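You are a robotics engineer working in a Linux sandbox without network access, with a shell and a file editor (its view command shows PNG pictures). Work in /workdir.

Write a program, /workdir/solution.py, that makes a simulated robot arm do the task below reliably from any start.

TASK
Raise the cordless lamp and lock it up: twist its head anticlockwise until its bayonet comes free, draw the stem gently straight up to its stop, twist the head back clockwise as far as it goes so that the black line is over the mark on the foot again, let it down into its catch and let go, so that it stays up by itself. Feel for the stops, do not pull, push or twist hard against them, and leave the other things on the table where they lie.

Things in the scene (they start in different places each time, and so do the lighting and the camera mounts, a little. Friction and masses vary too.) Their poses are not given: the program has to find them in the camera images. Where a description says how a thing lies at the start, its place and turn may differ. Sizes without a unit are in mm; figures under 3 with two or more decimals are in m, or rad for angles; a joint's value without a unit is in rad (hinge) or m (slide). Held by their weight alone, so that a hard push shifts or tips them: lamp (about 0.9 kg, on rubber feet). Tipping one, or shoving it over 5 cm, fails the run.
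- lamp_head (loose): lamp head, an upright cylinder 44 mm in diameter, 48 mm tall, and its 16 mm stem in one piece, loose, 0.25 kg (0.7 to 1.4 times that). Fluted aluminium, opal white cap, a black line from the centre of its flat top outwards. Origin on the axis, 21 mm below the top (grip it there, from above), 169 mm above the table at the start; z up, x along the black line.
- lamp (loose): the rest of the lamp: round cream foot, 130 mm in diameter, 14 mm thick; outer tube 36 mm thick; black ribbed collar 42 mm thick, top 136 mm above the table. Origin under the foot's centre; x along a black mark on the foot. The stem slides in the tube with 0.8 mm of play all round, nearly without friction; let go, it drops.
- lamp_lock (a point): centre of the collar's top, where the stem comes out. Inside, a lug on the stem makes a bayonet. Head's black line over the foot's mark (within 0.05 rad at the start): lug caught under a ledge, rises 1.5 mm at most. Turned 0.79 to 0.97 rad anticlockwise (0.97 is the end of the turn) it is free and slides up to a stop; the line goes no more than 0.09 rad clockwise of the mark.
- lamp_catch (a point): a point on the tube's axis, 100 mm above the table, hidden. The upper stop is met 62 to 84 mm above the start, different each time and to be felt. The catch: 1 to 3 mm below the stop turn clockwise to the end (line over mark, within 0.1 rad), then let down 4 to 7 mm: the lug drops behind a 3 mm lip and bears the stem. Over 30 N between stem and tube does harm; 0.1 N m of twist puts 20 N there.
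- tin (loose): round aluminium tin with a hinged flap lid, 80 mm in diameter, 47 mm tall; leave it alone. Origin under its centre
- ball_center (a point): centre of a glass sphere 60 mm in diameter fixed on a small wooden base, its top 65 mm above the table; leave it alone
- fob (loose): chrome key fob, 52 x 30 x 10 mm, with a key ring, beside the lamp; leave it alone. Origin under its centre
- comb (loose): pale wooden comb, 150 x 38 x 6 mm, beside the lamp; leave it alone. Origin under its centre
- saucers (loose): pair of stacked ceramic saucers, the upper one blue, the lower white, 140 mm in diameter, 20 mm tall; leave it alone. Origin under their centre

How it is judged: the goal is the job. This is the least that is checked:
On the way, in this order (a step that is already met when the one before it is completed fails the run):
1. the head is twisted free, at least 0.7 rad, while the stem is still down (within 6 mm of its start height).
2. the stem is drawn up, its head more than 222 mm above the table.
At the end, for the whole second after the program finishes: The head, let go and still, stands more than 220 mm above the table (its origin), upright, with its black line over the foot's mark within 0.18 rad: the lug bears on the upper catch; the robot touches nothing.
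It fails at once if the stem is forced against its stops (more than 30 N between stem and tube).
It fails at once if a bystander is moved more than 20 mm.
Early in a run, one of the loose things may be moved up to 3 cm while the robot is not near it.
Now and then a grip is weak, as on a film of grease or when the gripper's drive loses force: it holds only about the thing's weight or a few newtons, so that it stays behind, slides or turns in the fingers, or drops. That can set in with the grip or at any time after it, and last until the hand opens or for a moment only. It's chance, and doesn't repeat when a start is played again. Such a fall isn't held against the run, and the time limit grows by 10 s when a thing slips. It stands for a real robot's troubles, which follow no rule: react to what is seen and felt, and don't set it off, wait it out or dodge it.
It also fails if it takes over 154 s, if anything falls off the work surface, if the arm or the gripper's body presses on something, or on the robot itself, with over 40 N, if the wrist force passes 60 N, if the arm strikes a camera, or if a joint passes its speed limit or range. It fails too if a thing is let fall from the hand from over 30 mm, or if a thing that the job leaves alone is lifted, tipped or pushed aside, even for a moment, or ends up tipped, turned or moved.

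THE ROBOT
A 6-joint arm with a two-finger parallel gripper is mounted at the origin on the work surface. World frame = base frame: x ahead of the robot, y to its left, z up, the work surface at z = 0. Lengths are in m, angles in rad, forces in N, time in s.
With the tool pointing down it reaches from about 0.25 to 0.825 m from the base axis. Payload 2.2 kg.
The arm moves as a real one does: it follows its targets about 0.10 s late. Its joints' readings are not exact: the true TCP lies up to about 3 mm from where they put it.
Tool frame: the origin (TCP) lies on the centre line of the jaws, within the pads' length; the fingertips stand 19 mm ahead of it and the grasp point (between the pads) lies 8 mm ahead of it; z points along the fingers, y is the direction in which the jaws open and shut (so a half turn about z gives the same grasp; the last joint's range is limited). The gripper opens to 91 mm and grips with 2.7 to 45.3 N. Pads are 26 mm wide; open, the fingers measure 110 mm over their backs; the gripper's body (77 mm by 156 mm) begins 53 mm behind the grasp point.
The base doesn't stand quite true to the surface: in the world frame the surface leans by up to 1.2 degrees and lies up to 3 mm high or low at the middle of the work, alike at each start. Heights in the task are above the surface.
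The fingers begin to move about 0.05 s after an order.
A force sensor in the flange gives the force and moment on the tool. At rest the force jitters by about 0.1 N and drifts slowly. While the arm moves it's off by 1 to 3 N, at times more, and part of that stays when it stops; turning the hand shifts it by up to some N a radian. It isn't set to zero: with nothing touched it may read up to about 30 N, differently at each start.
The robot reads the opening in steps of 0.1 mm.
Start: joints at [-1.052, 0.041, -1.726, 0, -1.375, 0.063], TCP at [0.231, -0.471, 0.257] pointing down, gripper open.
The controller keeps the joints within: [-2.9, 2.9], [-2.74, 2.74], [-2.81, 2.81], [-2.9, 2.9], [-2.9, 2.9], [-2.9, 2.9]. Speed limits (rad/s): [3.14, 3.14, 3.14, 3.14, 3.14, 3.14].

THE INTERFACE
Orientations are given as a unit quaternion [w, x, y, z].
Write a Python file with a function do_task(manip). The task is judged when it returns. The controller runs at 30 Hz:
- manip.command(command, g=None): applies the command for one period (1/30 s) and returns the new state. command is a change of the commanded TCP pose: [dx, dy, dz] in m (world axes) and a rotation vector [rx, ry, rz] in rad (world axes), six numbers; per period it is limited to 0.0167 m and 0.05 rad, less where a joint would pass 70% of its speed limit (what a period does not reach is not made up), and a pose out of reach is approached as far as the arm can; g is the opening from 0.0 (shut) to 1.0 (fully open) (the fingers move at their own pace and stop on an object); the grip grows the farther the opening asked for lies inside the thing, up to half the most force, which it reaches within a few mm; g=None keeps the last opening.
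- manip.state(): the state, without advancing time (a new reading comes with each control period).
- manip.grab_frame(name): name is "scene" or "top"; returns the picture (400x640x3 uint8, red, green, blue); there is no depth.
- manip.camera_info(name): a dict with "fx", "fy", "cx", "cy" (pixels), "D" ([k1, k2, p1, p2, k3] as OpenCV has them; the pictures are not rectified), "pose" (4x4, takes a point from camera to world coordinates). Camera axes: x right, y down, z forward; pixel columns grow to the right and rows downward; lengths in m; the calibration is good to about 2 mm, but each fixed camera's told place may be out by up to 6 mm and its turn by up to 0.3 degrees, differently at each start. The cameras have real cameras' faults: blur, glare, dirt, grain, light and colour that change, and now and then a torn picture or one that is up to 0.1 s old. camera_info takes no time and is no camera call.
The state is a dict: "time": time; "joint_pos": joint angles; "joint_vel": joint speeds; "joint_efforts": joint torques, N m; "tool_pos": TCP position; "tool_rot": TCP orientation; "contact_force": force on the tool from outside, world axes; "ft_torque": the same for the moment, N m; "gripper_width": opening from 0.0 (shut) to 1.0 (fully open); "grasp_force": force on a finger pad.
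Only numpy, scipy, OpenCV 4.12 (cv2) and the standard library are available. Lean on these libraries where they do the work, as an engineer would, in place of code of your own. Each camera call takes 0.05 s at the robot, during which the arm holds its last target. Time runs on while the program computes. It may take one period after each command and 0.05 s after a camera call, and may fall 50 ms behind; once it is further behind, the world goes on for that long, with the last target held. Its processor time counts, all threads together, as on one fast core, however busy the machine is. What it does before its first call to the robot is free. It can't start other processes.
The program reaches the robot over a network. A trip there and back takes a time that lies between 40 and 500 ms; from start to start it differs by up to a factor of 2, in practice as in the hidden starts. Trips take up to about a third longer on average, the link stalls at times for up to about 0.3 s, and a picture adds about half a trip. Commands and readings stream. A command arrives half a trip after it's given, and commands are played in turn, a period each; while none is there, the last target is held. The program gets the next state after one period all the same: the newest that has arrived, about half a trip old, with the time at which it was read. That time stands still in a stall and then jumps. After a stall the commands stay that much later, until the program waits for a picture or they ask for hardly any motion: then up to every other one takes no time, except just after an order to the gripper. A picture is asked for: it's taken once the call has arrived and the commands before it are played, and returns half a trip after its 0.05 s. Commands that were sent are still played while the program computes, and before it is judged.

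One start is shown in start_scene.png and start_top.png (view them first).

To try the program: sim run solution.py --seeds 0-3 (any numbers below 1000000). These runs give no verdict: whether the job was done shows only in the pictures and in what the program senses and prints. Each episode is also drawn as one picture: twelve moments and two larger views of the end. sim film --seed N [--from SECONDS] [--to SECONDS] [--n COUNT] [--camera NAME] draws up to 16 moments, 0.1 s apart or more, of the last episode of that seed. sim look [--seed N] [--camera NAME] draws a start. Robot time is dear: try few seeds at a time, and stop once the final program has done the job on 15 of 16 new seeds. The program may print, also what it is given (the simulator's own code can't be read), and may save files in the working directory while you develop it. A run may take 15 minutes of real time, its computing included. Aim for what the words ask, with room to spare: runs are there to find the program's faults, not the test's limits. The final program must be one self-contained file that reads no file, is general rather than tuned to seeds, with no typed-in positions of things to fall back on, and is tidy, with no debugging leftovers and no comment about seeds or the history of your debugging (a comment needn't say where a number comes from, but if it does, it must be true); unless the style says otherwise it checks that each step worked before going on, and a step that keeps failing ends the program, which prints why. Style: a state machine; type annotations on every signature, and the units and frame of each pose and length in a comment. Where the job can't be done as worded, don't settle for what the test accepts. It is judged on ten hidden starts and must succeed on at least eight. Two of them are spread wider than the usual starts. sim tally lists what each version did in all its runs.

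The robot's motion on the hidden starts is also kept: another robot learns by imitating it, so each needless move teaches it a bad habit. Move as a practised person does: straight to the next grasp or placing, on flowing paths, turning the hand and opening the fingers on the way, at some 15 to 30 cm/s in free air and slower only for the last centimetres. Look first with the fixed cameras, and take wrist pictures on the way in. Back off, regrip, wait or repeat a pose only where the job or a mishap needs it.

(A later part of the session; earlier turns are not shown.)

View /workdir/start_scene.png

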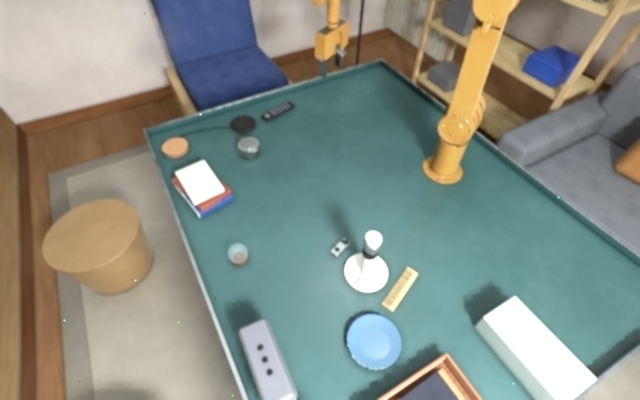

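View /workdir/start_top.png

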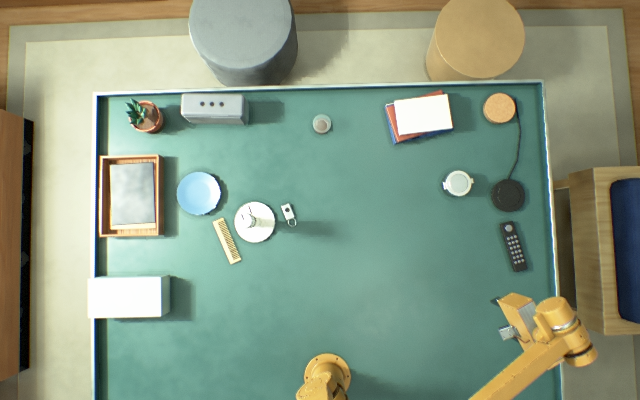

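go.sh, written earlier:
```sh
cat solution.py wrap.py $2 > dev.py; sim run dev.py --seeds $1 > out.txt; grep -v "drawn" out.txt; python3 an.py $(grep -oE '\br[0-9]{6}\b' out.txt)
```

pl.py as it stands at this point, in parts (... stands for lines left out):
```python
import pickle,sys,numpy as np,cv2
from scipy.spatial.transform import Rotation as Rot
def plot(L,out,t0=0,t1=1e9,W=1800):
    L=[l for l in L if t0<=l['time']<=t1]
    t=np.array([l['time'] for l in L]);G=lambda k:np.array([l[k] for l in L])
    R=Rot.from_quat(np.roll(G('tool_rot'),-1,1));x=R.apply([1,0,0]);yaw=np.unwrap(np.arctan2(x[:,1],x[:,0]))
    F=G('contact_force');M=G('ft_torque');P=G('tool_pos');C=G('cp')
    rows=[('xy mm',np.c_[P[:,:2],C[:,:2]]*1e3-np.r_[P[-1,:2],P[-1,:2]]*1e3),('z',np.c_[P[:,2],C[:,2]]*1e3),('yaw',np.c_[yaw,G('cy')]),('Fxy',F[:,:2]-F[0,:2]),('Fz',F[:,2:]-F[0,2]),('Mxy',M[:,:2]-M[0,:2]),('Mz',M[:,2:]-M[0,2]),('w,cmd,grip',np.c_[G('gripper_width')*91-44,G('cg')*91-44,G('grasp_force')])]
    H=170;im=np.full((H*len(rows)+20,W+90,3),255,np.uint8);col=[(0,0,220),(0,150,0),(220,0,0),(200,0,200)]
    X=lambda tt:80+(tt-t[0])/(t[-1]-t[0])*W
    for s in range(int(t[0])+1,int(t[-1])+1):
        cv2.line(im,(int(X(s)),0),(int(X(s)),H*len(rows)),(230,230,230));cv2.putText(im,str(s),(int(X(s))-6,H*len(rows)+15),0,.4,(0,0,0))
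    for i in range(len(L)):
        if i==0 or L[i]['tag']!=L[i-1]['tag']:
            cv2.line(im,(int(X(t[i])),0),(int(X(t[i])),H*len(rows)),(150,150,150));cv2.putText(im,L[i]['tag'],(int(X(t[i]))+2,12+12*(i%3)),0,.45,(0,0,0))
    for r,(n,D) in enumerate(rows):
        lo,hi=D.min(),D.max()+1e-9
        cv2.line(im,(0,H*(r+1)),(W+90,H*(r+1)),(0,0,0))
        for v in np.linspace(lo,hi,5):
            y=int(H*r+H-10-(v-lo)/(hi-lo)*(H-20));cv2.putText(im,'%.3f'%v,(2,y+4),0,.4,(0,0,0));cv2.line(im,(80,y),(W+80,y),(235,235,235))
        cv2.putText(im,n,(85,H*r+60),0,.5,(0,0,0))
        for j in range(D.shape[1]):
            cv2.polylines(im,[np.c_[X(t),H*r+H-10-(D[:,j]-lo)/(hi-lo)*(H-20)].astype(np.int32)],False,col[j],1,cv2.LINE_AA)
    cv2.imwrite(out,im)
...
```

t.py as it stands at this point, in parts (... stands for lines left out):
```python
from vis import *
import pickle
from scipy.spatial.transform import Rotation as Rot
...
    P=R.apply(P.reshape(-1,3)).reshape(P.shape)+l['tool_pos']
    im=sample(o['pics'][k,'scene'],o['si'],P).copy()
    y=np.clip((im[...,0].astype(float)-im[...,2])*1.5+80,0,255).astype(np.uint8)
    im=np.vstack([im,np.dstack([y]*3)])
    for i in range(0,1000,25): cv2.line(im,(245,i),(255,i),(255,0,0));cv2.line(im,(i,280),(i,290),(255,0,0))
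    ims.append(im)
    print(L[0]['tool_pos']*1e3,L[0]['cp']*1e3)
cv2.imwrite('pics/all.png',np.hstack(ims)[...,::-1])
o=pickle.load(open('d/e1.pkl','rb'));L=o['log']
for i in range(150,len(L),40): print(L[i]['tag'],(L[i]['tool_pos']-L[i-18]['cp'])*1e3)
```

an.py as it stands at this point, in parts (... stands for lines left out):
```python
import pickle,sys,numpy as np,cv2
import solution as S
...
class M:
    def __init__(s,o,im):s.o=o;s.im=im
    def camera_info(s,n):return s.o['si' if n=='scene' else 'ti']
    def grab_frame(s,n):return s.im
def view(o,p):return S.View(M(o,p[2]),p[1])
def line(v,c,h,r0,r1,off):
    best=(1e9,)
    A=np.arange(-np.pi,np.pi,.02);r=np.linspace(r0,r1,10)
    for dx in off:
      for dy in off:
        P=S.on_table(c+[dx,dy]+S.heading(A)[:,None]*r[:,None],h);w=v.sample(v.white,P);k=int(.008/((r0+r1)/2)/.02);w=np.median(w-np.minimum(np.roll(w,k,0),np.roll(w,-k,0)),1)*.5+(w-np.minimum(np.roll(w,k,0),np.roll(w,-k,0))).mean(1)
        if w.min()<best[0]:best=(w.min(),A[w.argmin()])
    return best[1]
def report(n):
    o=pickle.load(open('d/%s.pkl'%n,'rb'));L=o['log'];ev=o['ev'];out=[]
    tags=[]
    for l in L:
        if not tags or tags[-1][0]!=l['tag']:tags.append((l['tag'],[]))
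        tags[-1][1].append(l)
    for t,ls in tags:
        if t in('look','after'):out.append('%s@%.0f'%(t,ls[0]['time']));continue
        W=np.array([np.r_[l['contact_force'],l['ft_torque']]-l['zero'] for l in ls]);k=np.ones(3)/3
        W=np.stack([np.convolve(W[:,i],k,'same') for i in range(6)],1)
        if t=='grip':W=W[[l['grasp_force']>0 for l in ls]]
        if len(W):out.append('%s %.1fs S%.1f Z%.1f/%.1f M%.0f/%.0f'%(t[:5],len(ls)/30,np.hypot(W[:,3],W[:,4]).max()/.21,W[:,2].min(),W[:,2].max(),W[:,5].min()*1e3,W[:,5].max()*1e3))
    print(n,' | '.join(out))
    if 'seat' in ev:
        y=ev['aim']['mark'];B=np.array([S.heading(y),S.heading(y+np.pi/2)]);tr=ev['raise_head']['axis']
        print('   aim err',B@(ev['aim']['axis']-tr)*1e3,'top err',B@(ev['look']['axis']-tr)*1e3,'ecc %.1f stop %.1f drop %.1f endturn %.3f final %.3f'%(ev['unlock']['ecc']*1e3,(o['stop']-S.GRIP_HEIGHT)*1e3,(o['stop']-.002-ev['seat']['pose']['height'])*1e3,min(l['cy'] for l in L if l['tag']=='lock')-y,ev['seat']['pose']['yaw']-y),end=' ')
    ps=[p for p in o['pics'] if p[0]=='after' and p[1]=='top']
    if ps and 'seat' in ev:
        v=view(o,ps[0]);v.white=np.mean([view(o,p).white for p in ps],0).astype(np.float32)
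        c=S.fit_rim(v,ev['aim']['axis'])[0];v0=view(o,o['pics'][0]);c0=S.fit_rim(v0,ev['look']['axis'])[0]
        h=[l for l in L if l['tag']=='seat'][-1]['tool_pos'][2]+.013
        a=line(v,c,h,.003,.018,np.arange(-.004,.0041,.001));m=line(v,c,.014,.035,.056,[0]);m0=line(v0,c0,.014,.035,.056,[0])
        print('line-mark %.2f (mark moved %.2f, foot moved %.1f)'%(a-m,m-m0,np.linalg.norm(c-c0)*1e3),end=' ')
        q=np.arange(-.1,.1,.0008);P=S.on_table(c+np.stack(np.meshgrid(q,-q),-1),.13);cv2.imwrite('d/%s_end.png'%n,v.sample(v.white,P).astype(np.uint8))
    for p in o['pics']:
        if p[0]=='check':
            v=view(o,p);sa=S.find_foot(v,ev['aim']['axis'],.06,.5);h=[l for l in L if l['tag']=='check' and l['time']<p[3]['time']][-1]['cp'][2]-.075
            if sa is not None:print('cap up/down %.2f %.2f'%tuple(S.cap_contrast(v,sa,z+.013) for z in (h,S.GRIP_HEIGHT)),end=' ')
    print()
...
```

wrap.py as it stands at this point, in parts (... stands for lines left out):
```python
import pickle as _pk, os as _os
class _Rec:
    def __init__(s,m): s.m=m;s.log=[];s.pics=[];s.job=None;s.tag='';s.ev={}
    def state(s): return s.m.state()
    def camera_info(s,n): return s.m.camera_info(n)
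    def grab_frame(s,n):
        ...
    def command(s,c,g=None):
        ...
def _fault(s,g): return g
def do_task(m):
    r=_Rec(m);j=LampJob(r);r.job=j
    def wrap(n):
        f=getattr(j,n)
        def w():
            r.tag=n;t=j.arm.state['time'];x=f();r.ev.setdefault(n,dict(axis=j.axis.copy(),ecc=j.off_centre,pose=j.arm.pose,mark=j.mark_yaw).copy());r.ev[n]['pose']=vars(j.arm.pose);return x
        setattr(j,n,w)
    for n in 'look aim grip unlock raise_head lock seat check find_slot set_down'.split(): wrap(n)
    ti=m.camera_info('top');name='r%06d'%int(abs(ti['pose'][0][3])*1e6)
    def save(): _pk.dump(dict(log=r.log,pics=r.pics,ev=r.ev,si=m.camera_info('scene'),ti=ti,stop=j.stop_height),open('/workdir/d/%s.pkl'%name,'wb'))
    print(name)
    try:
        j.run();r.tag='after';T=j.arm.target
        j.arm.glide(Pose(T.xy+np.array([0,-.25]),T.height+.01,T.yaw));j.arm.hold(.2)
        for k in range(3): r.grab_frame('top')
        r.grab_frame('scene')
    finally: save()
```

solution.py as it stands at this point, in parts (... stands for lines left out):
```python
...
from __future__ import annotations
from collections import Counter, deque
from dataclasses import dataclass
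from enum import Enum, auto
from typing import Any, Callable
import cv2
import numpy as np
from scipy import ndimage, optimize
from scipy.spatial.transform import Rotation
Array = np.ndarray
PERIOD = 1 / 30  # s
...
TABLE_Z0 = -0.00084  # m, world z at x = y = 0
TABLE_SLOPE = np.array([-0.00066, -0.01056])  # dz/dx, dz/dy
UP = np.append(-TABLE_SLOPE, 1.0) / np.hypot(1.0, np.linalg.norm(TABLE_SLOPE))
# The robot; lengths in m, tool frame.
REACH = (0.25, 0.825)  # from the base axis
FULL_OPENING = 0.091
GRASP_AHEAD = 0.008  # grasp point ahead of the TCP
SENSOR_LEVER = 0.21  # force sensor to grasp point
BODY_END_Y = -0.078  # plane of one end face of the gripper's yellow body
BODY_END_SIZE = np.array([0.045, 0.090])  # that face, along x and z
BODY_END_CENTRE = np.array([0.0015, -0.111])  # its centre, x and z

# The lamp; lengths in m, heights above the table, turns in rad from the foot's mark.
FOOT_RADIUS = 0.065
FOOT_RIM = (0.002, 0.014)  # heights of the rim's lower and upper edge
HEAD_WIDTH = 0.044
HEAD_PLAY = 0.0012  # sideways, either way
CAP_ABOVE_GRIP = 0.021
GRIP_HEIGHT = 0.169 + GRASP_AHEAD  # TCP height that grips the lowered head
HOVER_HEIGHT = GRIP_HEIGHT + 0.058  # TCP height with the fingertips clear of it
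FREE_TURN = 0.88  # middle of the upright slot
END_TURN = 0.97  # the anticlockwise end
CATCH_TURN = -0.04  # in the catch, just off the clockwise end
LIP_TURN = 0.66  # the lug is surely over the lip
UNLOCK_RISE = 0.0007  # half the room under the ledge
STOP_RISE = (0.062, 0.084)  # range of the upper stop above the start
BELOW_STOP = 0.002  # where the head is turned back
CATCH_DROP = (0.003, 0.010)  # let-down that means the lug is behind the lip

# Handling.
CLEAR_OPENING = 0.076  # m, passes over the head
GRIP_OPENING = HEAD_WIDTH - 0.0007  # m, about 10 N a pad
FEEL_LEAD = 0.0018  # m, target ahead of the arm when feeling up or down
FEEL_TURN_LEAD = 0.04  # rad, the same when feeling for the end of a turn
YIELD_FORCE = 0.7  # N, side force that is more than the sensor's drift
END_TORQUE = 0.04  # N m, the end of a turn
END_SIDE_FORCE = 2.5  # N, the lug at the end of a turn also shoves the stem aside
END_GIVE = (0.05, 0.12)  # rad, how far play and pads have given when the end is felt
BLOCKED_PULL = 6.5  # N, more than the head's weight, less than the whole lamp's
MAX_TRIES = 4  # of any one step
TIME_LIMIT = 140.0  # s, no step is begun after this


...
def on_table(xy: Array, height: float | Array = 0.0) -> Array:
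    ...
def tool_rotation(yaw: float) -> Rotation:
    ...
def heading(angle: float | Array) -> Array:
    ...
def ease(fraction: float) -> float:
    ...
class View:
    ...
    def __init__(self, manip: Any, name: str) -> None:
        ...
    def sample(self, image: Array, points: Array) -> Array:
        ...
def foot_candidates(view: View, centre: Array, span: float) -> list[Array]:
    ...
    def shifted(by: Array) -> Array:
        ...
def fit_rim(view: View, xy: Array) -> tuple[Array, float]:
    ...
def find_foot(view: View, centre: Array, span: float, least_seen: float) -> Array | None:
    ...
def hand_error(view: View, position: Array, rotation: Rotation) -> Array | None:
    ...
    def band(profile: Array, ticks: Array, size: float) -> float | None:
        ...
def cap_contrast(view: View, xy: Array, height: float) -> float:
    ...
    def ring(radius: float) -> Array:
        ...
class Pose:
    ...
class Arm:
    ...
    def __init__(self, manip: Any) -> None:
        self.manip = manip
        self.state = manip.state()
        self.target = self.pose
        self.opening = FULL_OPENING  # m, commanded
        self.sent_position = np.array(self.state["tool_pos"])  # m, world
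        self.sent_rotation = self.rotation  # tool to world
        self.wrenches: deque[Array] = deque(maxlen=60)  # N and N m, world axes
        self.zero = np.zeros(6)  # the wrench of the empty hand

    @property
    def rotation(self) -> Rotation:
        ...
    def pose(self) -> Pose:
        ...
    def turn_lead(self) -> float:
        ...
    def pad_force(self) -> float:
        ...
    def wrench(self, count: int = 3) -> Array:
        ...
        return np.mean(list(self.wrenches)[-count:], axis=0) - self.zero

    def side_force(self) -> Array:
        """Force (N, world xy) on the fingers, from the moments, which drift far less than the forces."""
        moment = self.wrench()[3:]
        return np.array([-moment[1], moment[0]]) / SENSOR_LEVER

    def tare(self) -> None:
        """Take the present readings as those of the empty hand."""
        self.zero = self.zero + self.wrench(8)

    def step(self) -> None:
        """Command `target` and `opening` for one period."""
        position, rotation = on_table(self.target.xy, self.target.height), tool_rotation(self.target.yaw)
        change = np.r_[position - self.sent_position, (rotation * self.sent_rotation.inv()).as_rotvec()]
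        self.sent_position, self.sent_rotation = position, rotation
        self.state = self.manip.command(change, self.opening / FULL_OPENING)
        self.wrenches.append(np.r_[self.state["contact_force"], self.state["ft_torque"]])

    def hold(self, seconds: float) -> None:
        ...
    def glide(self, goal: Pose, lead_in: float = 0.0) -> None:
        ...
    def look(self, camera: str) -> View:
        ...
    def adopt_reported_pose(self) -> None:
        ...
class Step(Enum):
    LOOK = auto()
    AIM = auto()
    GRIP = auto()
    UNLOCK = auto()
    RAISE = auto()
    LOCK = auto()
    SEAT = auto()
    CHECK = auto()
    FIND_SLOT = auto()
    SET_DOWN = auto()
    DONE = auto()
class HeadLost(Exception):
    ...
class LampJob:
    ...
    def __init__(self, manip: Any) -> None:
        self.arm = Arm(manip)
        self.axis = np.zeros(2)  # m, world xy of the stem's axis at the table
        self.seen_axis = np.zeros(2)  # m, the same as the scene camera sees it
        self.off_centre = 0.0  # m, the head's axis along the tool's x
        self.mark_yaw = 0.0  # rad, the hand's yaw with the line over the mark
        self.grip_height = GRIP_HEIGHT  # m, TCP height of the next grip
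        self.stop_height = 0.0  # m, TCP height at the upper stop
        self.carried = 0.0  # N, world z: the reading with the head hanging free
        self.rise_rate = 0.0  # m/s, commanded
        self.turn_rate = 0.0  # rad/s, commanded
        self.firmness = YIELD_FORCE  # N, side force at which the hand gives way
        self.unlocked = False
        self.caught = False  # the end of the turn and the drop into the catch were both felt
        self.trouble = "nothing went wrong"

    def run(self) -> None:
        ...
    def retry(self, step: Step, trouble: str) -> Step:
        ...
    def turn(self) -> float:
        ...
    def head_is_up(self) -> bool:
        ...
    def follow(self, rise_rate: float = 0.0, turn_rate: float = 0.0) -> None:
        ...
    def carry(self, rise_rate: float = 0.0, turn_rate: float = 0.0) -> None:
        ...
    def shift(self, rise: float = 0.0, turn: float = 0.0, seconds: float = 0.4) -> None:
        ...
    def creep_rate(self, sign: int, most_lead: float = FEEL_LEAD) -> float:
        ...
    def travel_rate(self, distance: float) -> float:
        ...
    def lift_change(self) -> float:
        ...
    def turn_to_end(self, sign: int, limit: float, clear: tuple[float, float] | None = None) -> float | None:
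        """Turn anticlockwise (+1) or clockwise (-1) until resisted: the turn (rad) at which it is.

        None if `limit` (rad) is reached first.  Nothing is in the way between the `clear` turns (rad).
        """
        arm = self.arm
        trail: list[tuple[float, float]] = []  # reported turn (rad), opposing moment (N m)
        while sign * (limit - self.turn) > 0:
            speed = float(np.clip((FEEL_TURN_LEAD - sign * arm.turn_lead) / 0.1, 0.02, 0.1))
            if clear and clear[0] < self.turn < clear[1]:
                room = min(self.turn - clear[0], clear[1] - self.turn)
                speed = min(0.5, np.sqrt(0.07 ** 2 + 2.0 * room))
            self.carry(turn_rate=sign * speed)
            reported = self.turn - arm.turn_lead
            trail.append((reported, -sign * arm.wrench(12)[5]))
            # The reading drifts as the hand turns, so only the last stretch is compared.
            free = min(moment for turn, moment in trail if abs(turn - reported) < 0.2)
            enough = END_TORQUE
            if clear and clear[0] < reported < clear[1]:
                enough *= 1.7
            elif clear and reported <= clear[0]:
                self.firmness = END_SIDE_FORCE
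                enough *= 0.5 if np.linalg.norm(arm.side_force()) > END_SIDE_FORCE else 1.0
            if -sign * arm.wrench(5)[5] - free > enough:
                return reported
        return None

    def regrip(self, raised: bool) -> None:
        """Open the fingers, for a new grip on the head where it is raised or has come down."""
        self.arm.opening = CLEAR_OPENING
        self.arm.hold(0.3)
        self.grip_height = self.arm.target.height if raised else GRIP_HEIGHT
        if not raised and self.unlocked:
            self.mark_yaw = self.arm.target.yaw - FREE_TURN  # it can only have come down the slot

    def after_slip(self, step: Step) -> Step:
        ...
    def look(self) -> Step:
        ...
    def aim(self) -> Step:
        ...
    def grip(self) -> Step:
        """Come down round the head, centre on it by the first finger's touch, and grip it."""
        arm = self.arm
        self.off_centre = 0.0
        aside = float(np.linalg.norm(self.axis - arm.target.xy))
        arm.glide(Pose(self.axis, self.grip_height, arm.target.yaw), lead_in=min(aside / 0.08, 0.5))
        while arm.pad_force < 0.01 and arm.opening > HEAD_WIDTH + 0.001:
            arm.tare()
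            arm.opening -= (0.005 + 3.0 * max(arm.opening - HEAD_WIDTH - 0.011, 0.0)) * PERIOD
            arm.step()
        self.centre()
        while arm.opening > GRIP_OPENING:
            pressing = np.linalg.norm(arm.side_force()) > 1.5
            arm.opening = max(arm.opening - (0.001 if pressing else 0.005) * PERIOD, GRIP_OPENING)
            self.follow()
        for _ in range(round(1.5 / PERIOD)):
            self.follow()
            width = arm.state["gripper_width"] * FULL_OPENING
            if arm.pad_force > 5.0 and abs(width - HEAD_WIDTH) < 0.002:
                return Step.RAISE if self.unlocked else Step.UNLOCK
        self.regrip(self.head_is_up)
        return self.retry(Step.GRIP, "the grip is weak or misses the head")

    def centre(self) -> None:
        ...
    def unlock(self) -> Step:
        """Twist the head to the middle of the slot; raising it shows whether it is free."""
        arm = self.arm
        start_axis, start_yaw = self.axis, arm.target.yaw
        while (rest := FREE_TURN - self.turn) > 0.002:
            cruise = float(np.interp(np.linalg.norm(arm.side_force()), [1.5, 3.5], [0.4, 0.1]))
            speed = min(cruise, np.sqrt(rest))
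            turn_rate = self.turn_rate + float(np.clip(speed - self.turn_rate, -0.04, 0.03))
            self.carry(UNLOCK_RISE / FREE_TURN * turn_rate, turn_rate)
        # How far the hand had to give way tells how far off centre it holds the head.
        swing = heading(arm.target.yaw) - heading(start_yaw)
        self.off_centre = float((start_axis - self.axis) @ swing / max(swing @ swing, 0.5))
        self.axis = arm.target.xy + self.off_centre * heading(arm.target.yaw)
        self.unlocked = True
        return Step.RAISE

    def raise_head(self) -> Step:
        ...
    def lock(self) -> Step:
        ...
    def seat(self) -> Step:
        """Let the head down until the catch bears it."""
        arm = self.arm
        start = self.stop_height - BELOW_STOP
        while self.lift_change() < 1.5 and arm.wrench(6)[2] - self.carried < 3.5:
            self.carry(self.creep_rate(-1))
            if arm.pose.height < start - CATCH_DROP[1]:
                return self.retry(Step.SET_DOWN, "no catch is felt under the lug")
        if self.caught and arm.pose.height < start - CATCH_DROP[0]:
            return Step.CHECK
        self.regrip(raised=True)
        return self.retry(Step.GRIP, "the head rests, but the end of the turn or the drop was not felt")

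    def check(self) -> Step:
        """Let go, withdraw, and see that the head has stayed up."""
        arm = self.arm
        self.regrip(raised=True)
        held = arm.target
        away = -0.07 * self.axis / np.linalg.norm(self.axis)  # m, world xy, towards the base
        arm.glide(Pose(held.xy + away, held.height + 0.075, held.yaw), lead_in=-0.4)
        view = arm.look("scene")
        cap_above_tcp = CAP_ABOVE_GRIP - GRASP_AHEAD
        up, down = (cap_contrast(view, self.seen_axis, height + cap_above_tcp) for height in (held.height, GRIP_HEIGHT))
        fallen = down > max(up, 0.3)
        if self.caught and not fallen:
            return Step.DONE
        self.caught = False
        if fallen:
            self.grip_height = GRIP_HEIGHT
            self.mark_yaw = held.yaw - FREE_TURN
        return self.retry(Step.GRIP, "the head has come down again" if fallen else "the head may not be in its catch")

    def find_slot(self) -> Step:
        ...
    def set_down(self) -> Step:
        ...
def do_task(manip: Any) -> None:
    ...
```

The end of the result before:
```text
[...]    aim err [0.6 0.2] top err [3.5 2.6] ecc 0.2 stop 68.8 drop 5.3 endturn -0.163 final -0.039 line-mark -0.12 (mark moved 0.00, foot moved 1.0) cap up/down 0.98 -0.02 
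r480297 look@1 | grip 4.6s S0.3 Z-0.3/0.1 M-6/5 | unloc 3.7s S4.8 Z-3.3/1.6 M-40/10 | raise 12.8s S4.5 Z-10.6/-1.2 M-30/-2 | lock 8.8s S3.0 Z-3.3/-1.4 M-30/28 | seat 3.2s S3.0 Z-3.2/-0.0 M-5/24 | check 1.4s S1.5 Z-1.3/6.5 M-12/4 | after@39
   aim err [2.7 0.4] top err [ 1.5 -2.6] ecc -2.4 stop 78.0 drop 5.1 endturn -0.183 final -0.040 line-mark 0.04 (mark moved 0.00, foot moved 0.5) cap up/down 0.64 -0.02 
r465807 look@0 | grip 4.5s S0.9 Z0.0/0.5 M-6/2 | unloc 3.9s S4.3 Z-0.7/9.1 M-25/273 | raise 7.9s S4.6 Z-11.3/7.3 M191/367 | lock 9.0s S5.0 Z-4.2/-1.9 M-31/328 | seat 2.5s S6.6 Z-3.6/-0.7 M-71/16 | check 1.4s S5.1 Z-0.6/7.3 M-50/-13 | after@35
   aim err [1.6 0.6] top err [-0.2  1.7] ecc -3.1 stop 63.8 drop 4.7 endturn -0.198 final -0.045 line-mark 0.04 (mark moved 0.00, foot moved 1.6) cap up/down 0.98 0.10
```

```bash
cd /workdir; sed -i "s/L=\[l for l in L if t0<=l\['time'\]<=t1\]/L=[l for l in L if t0<=l['time']<=t1 and l['tag'] not in ('after',)][:-35]/" pl.py; python3 pl.py r465807 6; cp pics/pl.png pics/pl1.png;  python3 pl.py r473372 6
```

View /workdir/pics/pl1.png

View /workdir/pics/pl.png

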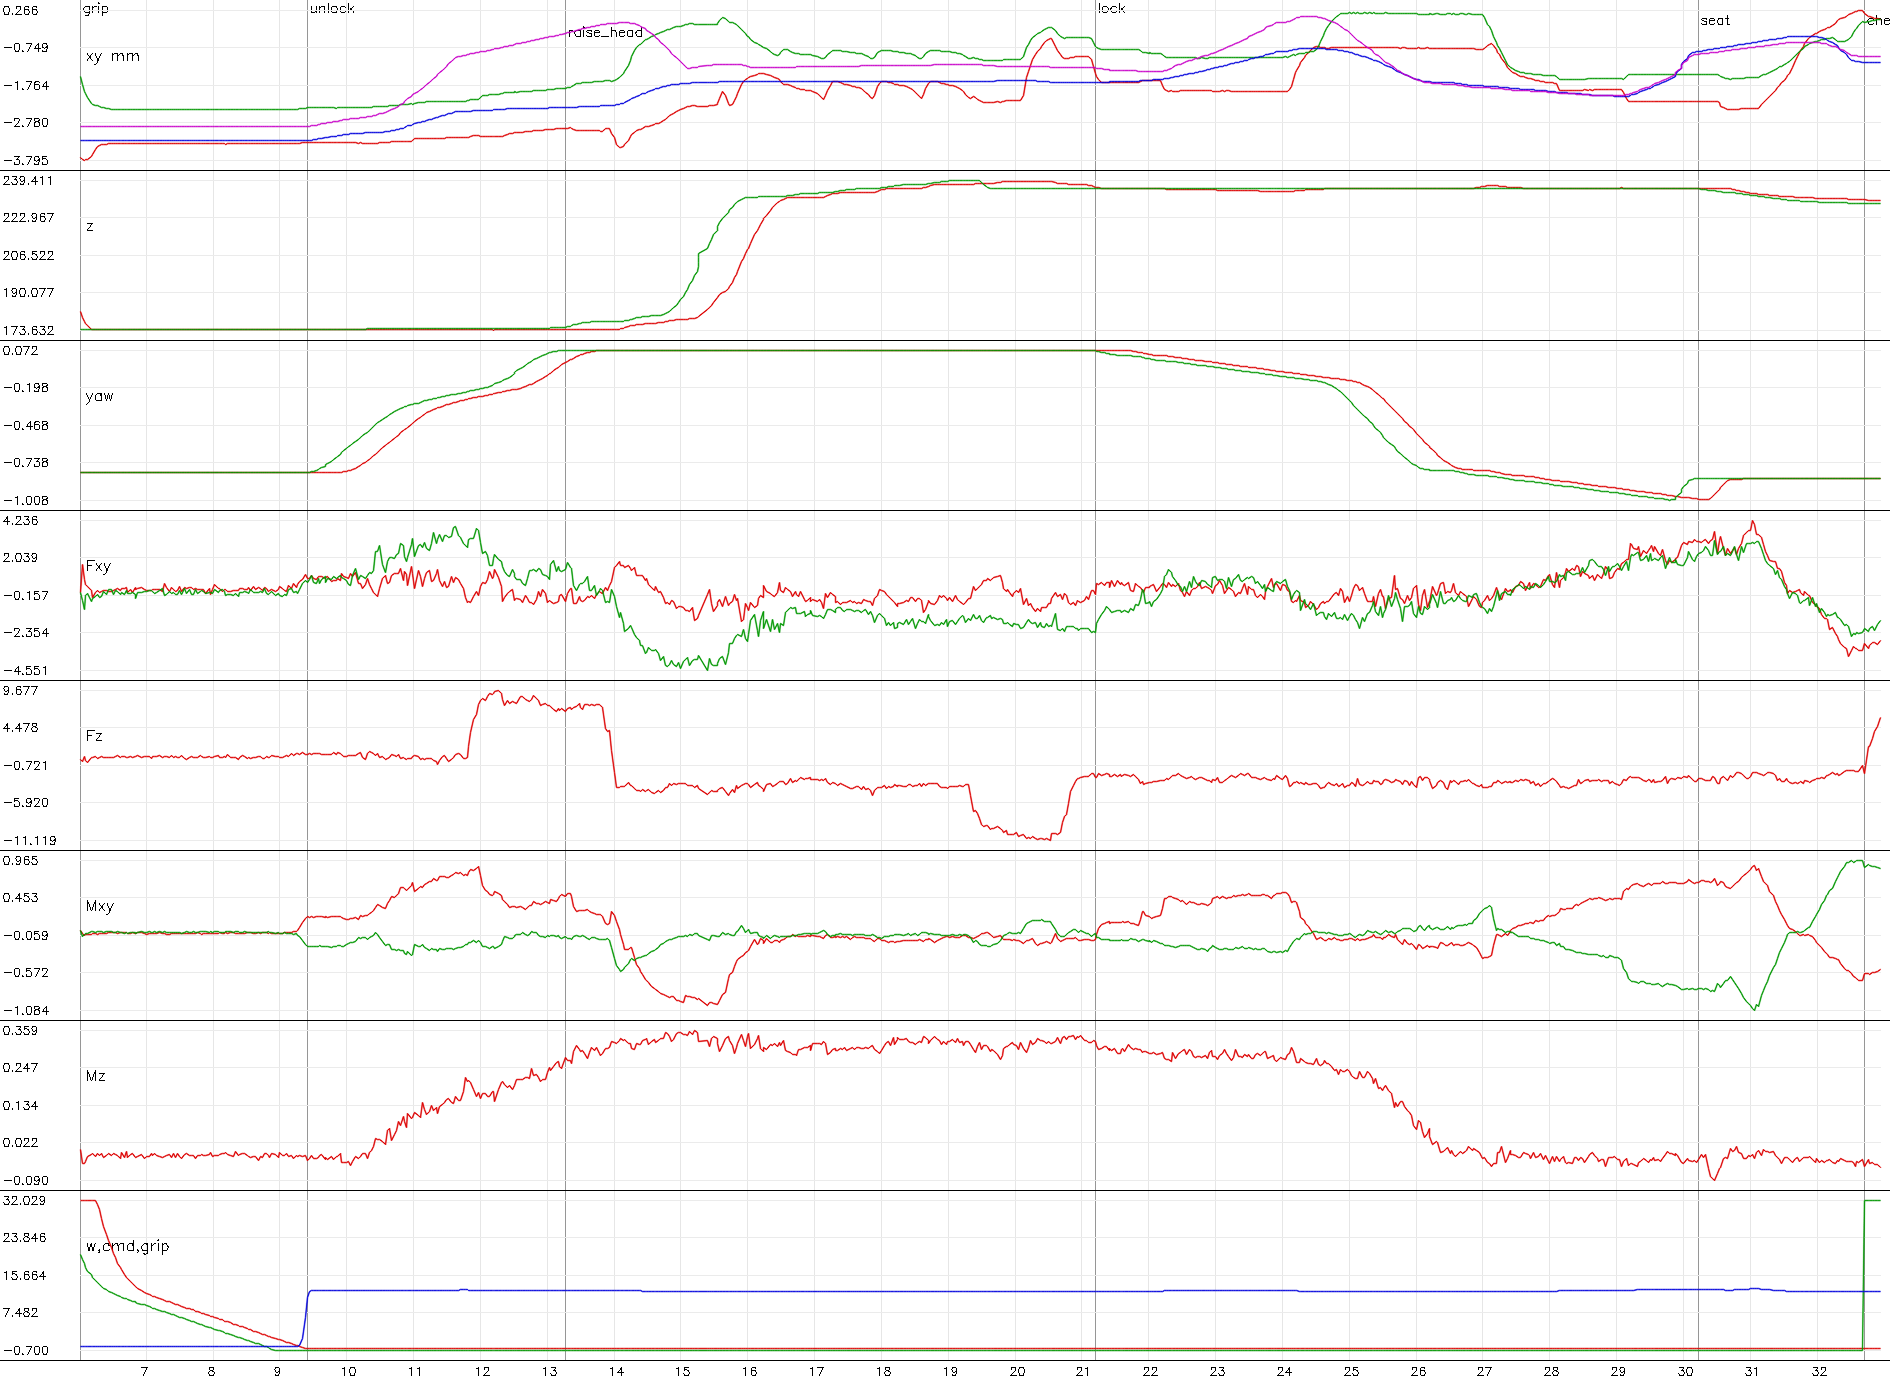

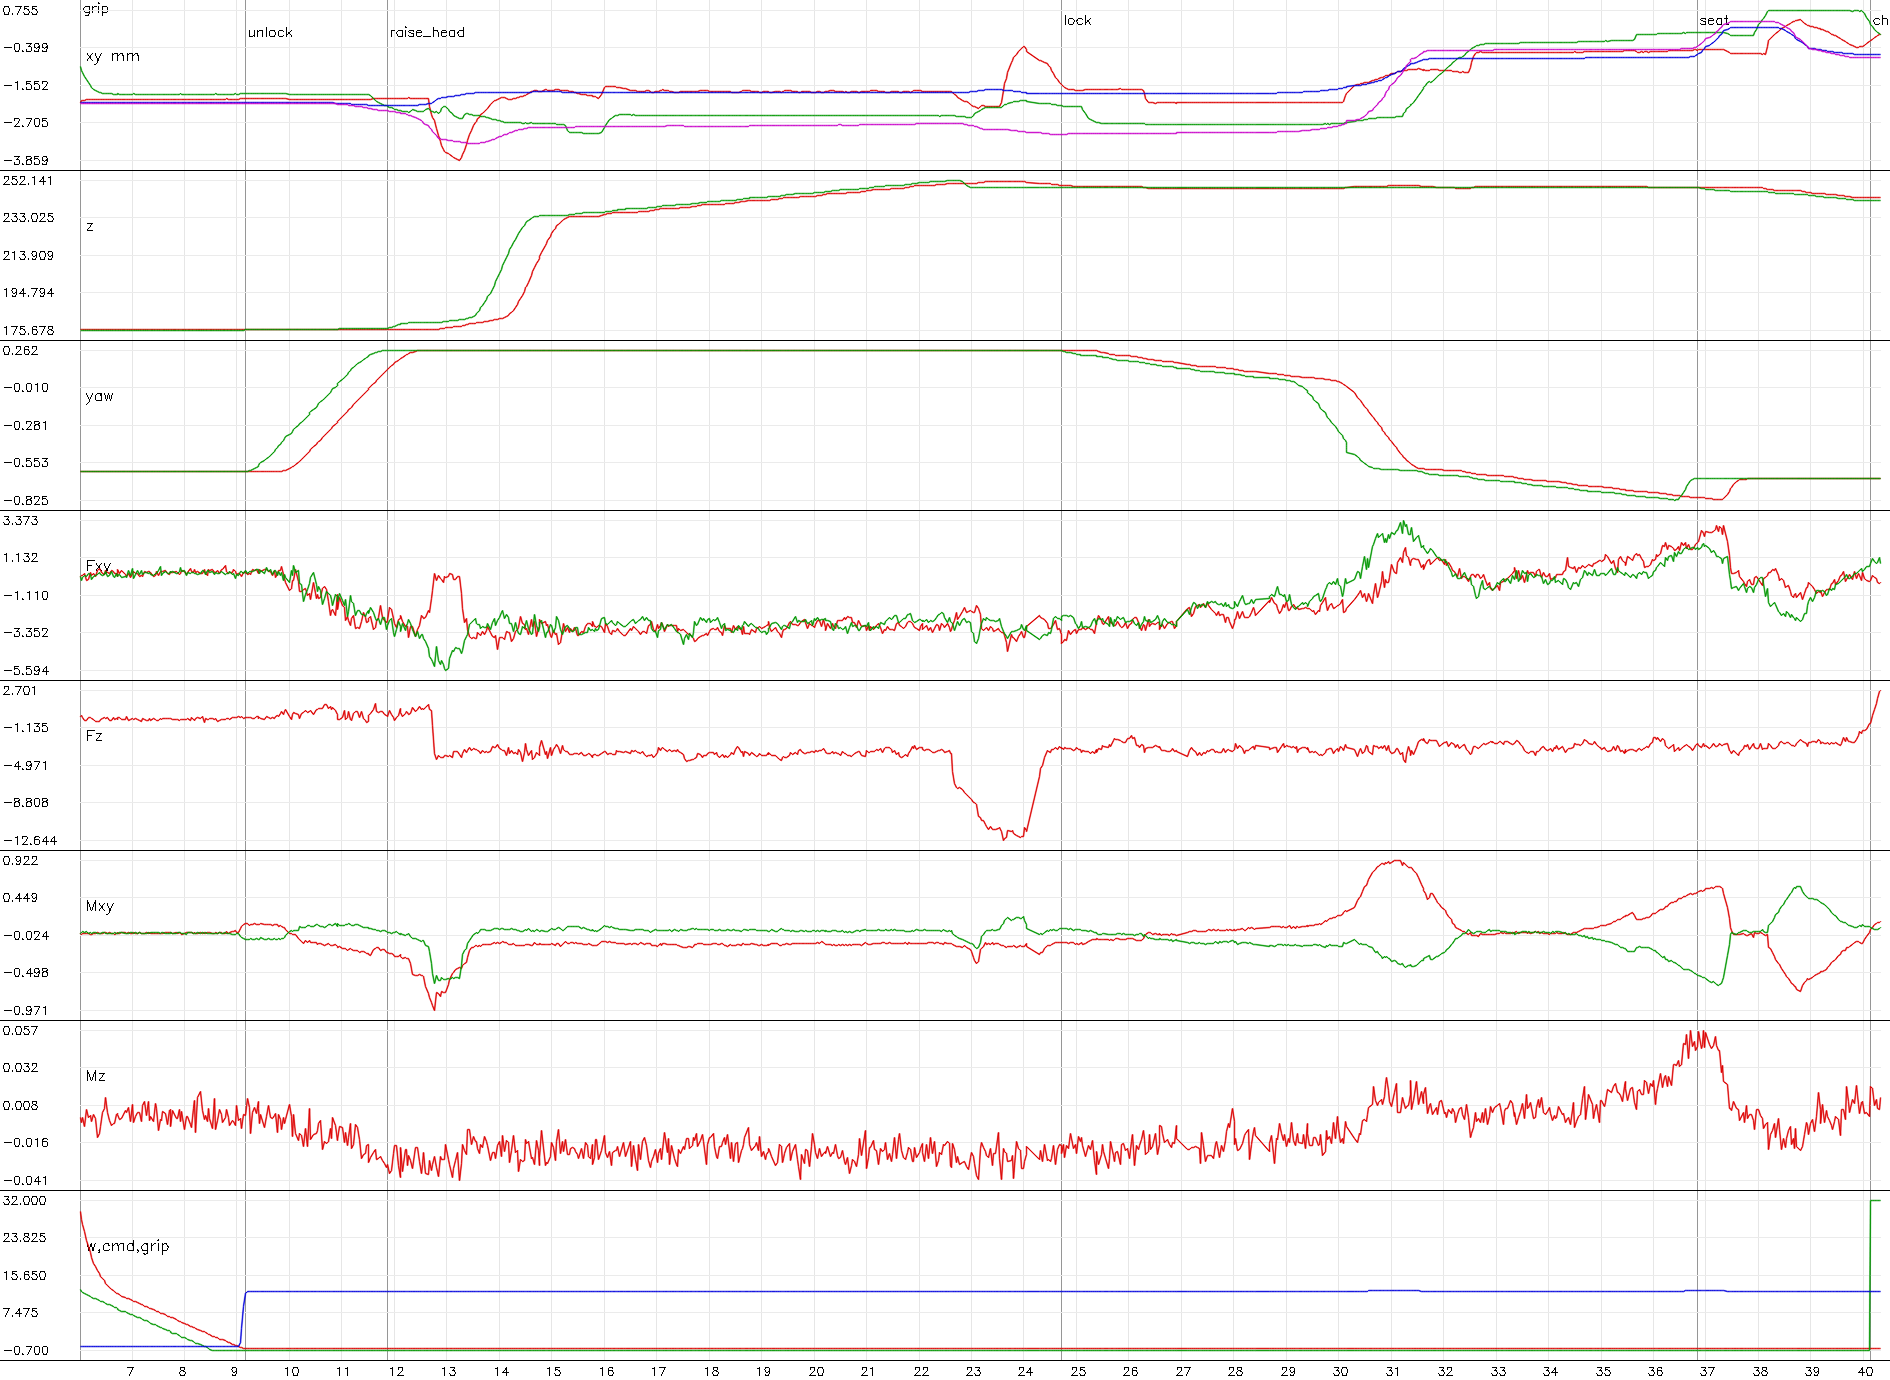

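```bash
cd /workdir; cat > t.py <<'E'
import pickle,glob,numpy as np,cv2
from scipy.spatial.transform import Rotation as Rot
rows=[]
for f in sorted(glob.glob('d/r*.pkl')):
    L=pickle.load(open(f,'rb'))['log'];x=Rot.from_quat(np.roll([l['tool_rot'] for l in L],-1,1)).apply([1,0,0]);y=np.arctan2(x[:,1],x[:,0])
    W=np.array([np.r_[l['contact_force'],l['ft_torque']] for l in L]);ims=[]
    for k,sc in((2,12),(3,1),(4,1),(5,.4)):
        im=np.full((300,450,3),255,np.uint8);w=W[:,k]-W[0,k]
        if k==5:sc=max(.08,abs(w).max())
        cv2.putText(im,'%s %d %.2f'%(f,k,sc),(5,15),0,.5,(0,0,0));cv2.line(im,(0,150),(450,150),(200,200,200))
        for l,a,b in zip(L,y,w):
            c={'look':(0,0,0),'unlock':(0,0,255),'lock':(255,0,0),'after':(0,200,0)}.get(l['tag'])
            if c:cv2.circle(im,(int((a+1.2)*260),int(150-b/sc*140)),1,c,-1)
        ims.append(im)
    rows.append(np.hstack(ims))
cv2.imwrite('pics/all.png',np.vstack(rows))
E
python3 t.py
```

View /workdir/pics/all.png

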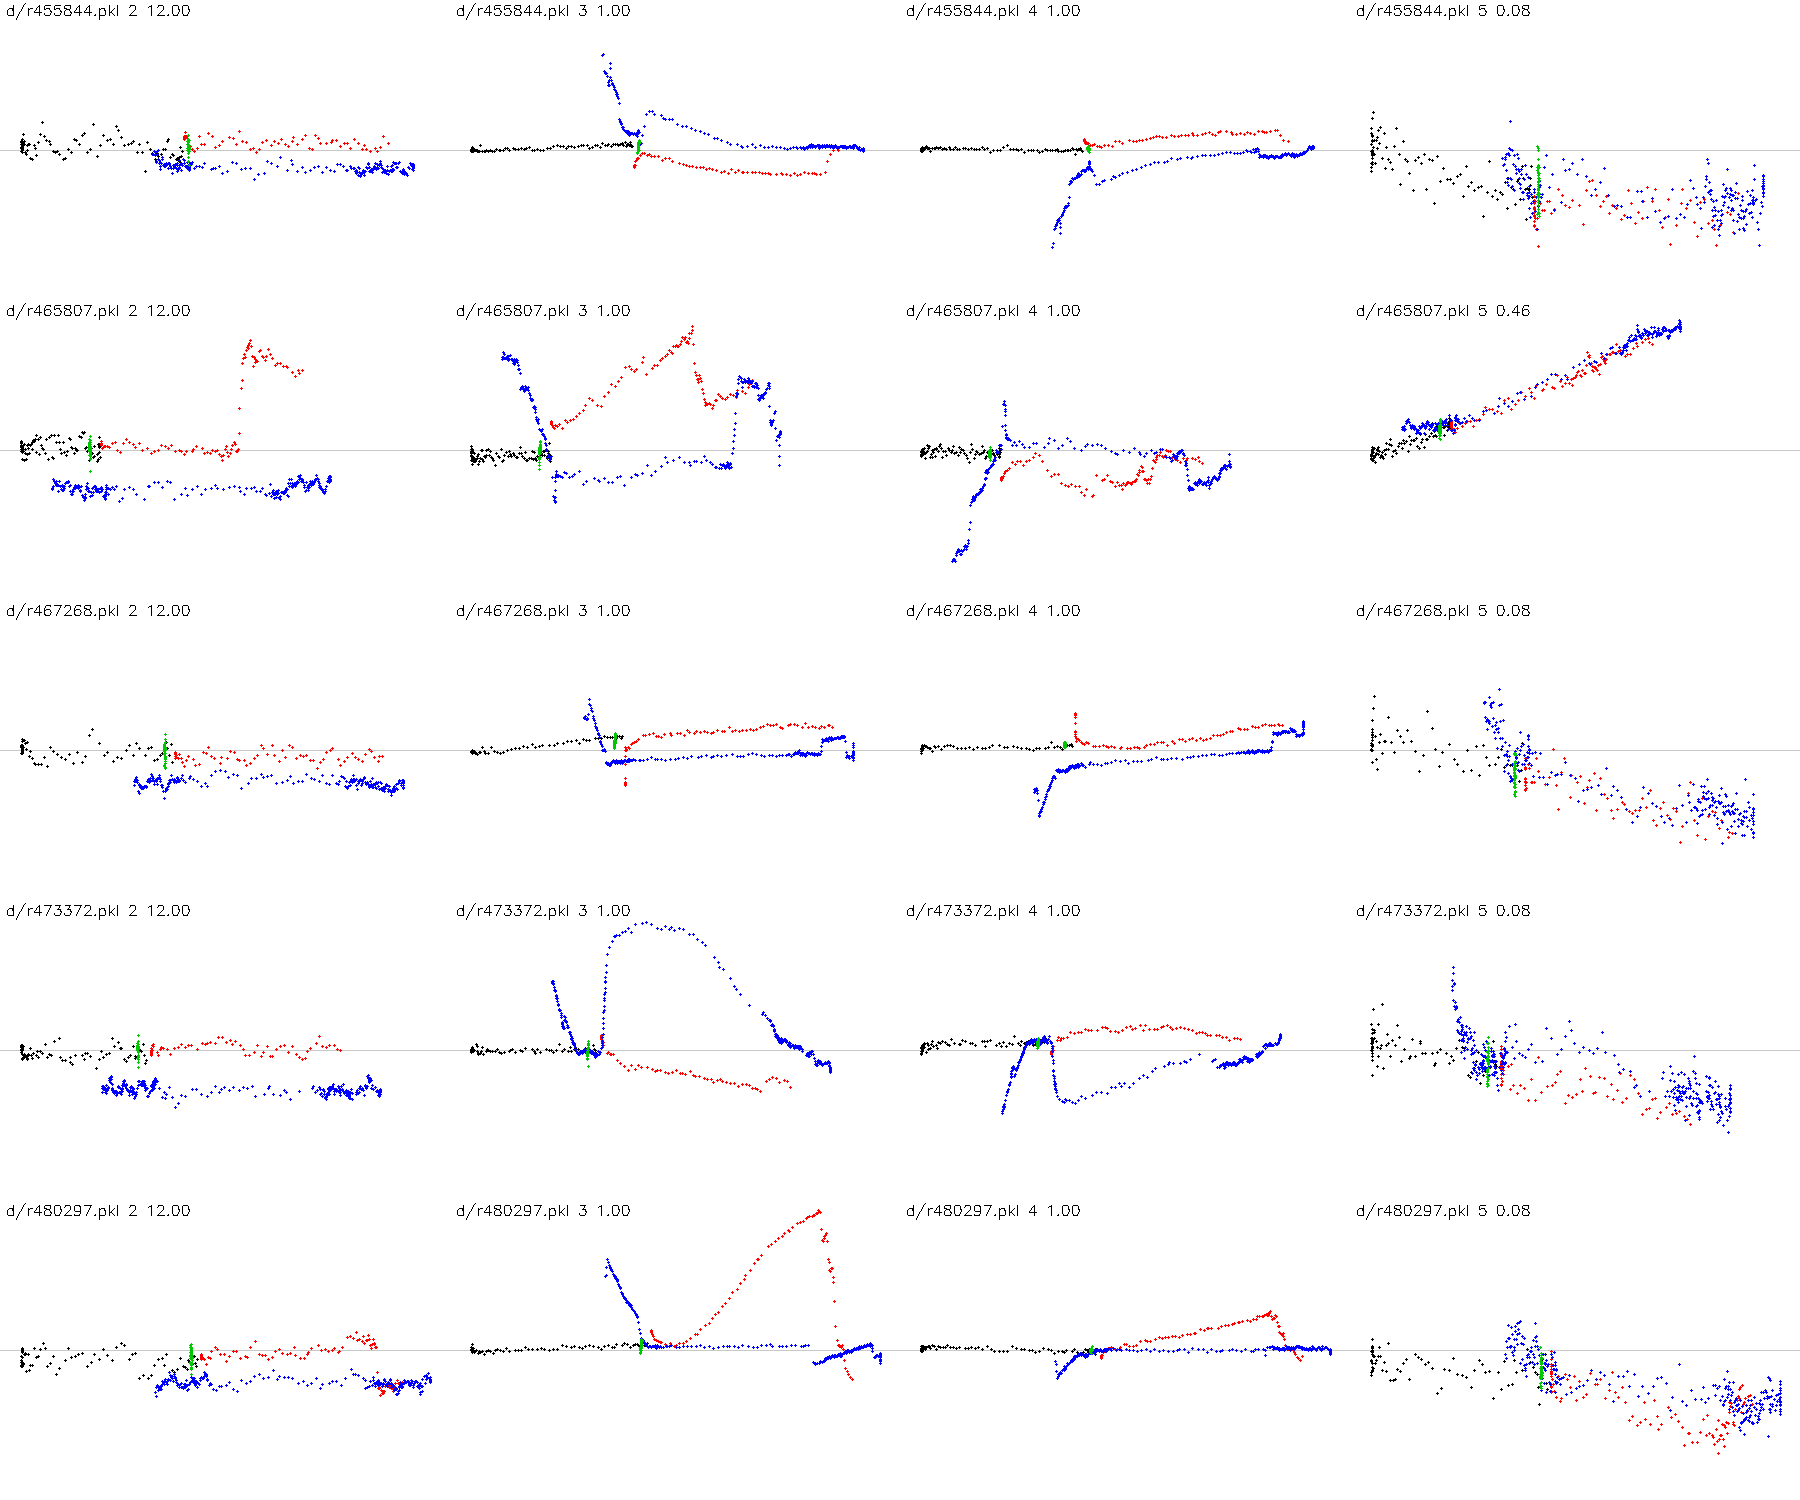

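```bash
cd /workdir; python3 - <<'E'
s=open('solution.py').read()
def rep(a,b):
    global s
    assert s.count(a)==1,a
    s=s.replace(a,b)
rep("""        self.zero = np.zeros(6)  # the wrench of the empty hand
""","""        self.zero = np.zeros(6)  # the wrench of the empty hand
        self.twists: list[tuple[float, float]] = []  # reported yaw (rad), moment about world z (N m)
        self.drift = np.zeros(2)  # N m, that moment's share of cos(yaw) and sin(yaw) with nothing opposing
""")
rep("""    def tare(self)""","""    def learn_drift(self) -> None:
        \"\"\"Fit how the twist reading moves with yaw, from the free turning done so far.\"\"\"
        yaws, moments = np.array(self.twists).T
        turning = np.abs(np.gradient(yaws)) > 0.001
        model = np.c_[heading(yaws), np.ones(len(yaws))]
        self.drift = np.linalg.lstsq(model[turning], moments[turning], rcond=None)[0][:2]

    def twist(self, count: int) -> float:
        \"\"\"Mean of the last moments about world z (N m) less their drift; only its changes mean anything.\"\"\"
        yaws, moments = np.array(self.twists[-count:]).T
        return float(np.mean(moments - heading(yaws) @ self.drift))

    def tare(self)""")
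rep("""self.state["ft_torque"]])
""","""self.state["ft_torque"]])
        self.twists.append((self.pose.yaw, self.state["ft_torque"][2]))
""")
a=s.index("        trail: list");b=s.index("    def regrip")
s=s[:a]+"""        trail: list[tuple[float, float]] = []  # reported turn (rad), opposing moment (N m)
        least_shove = np.inf  # N, side force since the clear stretch ended
        while sign * (limit - self.turn) > 0:
            speed = float(np.clip((FEEL_TURN_LEAD - sign * arm.turn_lead) / 0.1, 0.02, 0.1))
            if clear and clear[0] < self.turn < clear[1]:
                room = min(self.turn - clear[0], clear[1] - self.turn)
                speed = min(0.5, np.sqrt(0.07 ** 2 + 2.0 * room))
            self.carry(turn_rate=sign * speed)
            reported = self.turn - arm.turn_lead
            trail.append((reported, -sign * arm.twist(12)))
            free = min(moment for turn, moment in trail if abs(turn - reported) < 0.2)
            resistance = (-sign * arm.twist(5) - free) / END_TORQUE
            if clear and clear[0] < reported < clear[1]:
                resistance *= 0.6  # the readings are rougher at speed
            elif clear and reported <= clear[0]:
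                self.firmness = END_SHOVE / 2
                shove = float(np.linalg.norm(arm.side_force()))
                least_shove = min(least_shove, shove)
                resistance += (shove - least_shove) / END_SHOVE
            if resistance > 1.0:
                self.firmness = np.inf  # the side force goes when the hand turns back
                return reported
        return None

"""+s[b:]
rep("END_SIDE_FORCE = 2.5  # N, the lug at the end of a turn also shoves the stem aside","END_SHOVE = 5.0  # N, side force that counts the same: at the end the lug shoves the stem aside")
rep("""        start = self.stop_height - BELOW_STOP
""","""        self.firmness = np.inf  # side force now comes from the lug finding its catch
        start = self.stop_height - BELOW_STOP
""")
rep("""        if not raised and self.unlocked:
            self.mark_yaw = self.arm.target.yaw - FREE_TURN  # it can only have come down the slot
""","")
rep("""        arm.glide(Pose(self.axis, self.grip_height, arm.target.yaw), lead_in=min(aside / 0.08, 0.5))
""","""        in_slot = self.unlocked and not self.head_is_up  # a head that came down came down the slot
        yaw = self.mark_yaw + FREE_TURN if in_slot else arm.target.yaw
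        arm.glide(Pose(self.axis, self.grip_height, yaw), lead_in=min(aside / 0.08, 0.5))
""")
rep("""            self.grip_height = GRIP_HEIGHT
            self.mark_yaw = held.yaw - FREE_TURN
""","""            self.grip_height = GRIP_HEIGHT
""")
rep("HEAD_WIDTH - 0.011, 0.0","HEAD_WIDTH - 0.008, 0.0")
rep("""            self.carry(UNLOCK_RISE / FREE_TURN * turn_rate, turn_rate)
""","""            self.carry(0.002 if arm.target.height < GRIP_HEIGHT + UNLOCK_RISE else 0.0, turn_rate)
        arm.learn_drift()
""")
rep("UNLOCK_RISE = 0.0007  # half the room under the ledge","UNLOCK_RISE = 0.0008  # takes the head's weight, and leaves room under the ledge")
rep("np.array([0.0015, -0.111])","np.array([0.001, -0.1115])")
open('solution.py','w').write(s)
s=open('an.py').read()
rep("        if t=='grip':W=","""        if t in('lock','seat','raise_head','find_slot'):W[:,5]-=np.convolve((S.heading(np.array([yw(l) for l in ls]))-S.heading(ev['aim']['mark']))@o['drift'],k,'same')
        if t=='grip':W=""")
rep("def report(n):","def yw(l):\n    x=S.Rotation.from_quat(np.roll(l['tool_rot'],-1)).apply([1,0,0]);return np.arctan2(x[1],x[0])\ndef report(n):")
open('an.py','w').write(s)
s=open('wrap.py').read()
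rep("stop=j.stop_height","stop=j.stop_height,drift=j.arm.drift")
open('wrap.py','w').write(s)
E
sed -i 's/grep -v "drawn" out.txt/grep -vE "drawn|printed:" out.txt | sed "s\/(forces.*limit)\/\/"/' go.sh; bash go.sh 5-10
```

```text
seed 5: ran (37.18 s)
  peaks : {'wrist_N': 11.19, 'joint_speed': 0.32}
    r465807
    The head is up and rests in its catch.
seed 6: ran (45.67 s, 0.05 s of it while the program computed)
  peaks : {'wrist_N': 10.54, 'joint_speed': 0.28}
    r492970
    The head is up and rests in its catch.
seed 7: ran (41.68 s)
  peaks : {'wrist_N': 10.25, 'joint_speed': 0.27}
    r452657
    The head is up and rests in its catch.
seed 8: ran (37.55 s)
  peaks : {'wrist_N': 10.14, 'joint_speed': 0.28}
    r487801
    The head is up and rests in its catch.
seed 9: ran (45.98 s)
  peaks : {'wrist_N': 11.01, 'joint_speed': 0.22}
    r466205
    4.2 s: the hand is not seen clearly; next AIM
    The head is up and rests in its catch.
seed 10: ran (40.47 s)
  peaks : {'wrist_N': 11.9, 'joint_speed': 0.24}
    r492640
    The head is up and rests in its catch.
6 run
r465807 look@0 | grip 4.0s S1.6 Z-0.1/0.7 M-12/5 | unloc 3.6s S3.8 Z-3.7/3.0 M-13/309 | raise 7.2s S1.6 Z-11.4/-1.9 M-46/10 | lock 6.7s S2.0 Z-4.2/-1.9 M-63/25 | seat 3.0s S2.2 Z-3.8/0.1 M-12/30 | check 1.4s S2.5 Z-0.8/6.8 M-17/32 | after@31
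   aim err [0.9 0. ] top err [-0.4  1.3] ecc -2.1 stop 63.6 drop 5.1 endturn -0.053 final 0.029 line-mark 0.00 (mark moved 0.02, foot moved 1.1) cap up/down 0.93 0.04 
r492970 look@1 | grip 4.2s S0.1 Z-0.0/0.2 M-5/5 | unloc 2.7s S0.4 Z-0.3/0.7 M-44/21 | raise 13.9s S0.9 Z-11.1/0.5 M-21/37 | lock 8.6s S2.3 Z-2.9/-0.5 M-15/40 | seat 2.9s S4.3 Z-2.3/-0.2 M-12/39 | check 1.4s S1.8 Z-1.0/5.8 M-11/30 | after@39
   aim err [-0.   0.1] top err [-2.  -5.4] ecc 0.0 stop 77.0 drop 5.3 endturn -0.105 final -0.018 line-mark 0.24 (mark moved 0.00, foot moved 2.1) cap up/down 0.42 -0.01 
r452657 look@0 | grip 4.0s S0.5 Z-0.2/-0.0 M-4/6 | unloc 2.7s S1.3 Z-1.1/0.4 M-14/25 | raise 13.1s S4.0 Z-12.0/0.7 M-26/11 | lock 7.6s S3.1 Z-4.2/-1.8 M-17/26 | seat 2.3s S3.4 Z-3.6/-0.7 M-15/26 | check 1.4s S1.4 Z-1.9/4.6 M-13/1 | after@36
   aim err [-1.1  0.9] top err [-1.3 -2.5] ecc -0.0 stop 79.5 drop 5.1 endturn -0.142 final -0.040 line-mark -1.50 (mark moved 0.00, foot moved 0.3) cap up/down 0.77 0.01 
r487801 look@0 | grip 3.9s S0.3 Z0.1/0.2 M0/14 | unloc 2.7s S0.7 Z-0.0/1.5 M-22/13 | raise 7.4s S2.7 Z-10.4/0.4 M-10/23 | lock 9.0s S1.0 Z-2.9/-1.5 M-9/55 | seat 2.7s S4.5 Z-2.5/0.0 M0/64 | check 1.4s S2.9 Z-0.8/6.2 M2/22 | after@32
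   aim err [-0.1 -0.1] top err [-0.3 -2.5] ecc -0.0 stop 64.3 drop 5.0 endturn -0.244 final -0.091 line-mark 0.04 (mark moved 0.00, foot moved 0.4) cap up/down 0.79 -0.02 
r466205 look@1 | grip 4.2s S0.4 Z-0.3/0.3 M-4/2 | unloc 2.7s S0.7 Z-0.8/0.5 M-31/2 | raise 8.3s S3.0 Z-11.5/0.9 M-28/18 | lock 12.4s S1.2 Z-3.7/-1.8 M-29/68 | seat 4.4s S0.9 Z-3.6/0.4 M-23/74 | check 1.4s S0.8 Z-1.1/5.0 M-14/2 | after@39
   aim err [2.  2.5] top err [2.  2.5] ecc 0.0 stop 63.7 drop 5.3 endturn -0.309 final -0.153 line-mark -0.04 (mark moved -0.02, foot moved 2.5) cap up/down 0.69 0.03 
r492640 look@0 | grip 4.1s S0.9 Z0.0/0.5 M-6/2 | unloc 2.7s S1.3 Z-1.0/1.7 M-11/274 | raise 11.1s S1.8 Z-12.5/0.5 M-20/36 | lock 7.7s S2.3 Z-4.1/-2.2 M-23/30 | seat 2.7s S3.5 Z-3.7/-0.5 M-28/26 | check 1.4s S1.0 Z-1.1/5.7 M-33/9 | after@35
   aim err [-0.9  0.6] top err [-4.  -1.6] ecc 0.3 stop 71.5 drop 5.4 endturn -0.103 final -0.017 line-mark 0.00 (mark moved 0.00, foot moved 2.6) cap up/down 0.84 0.00
```

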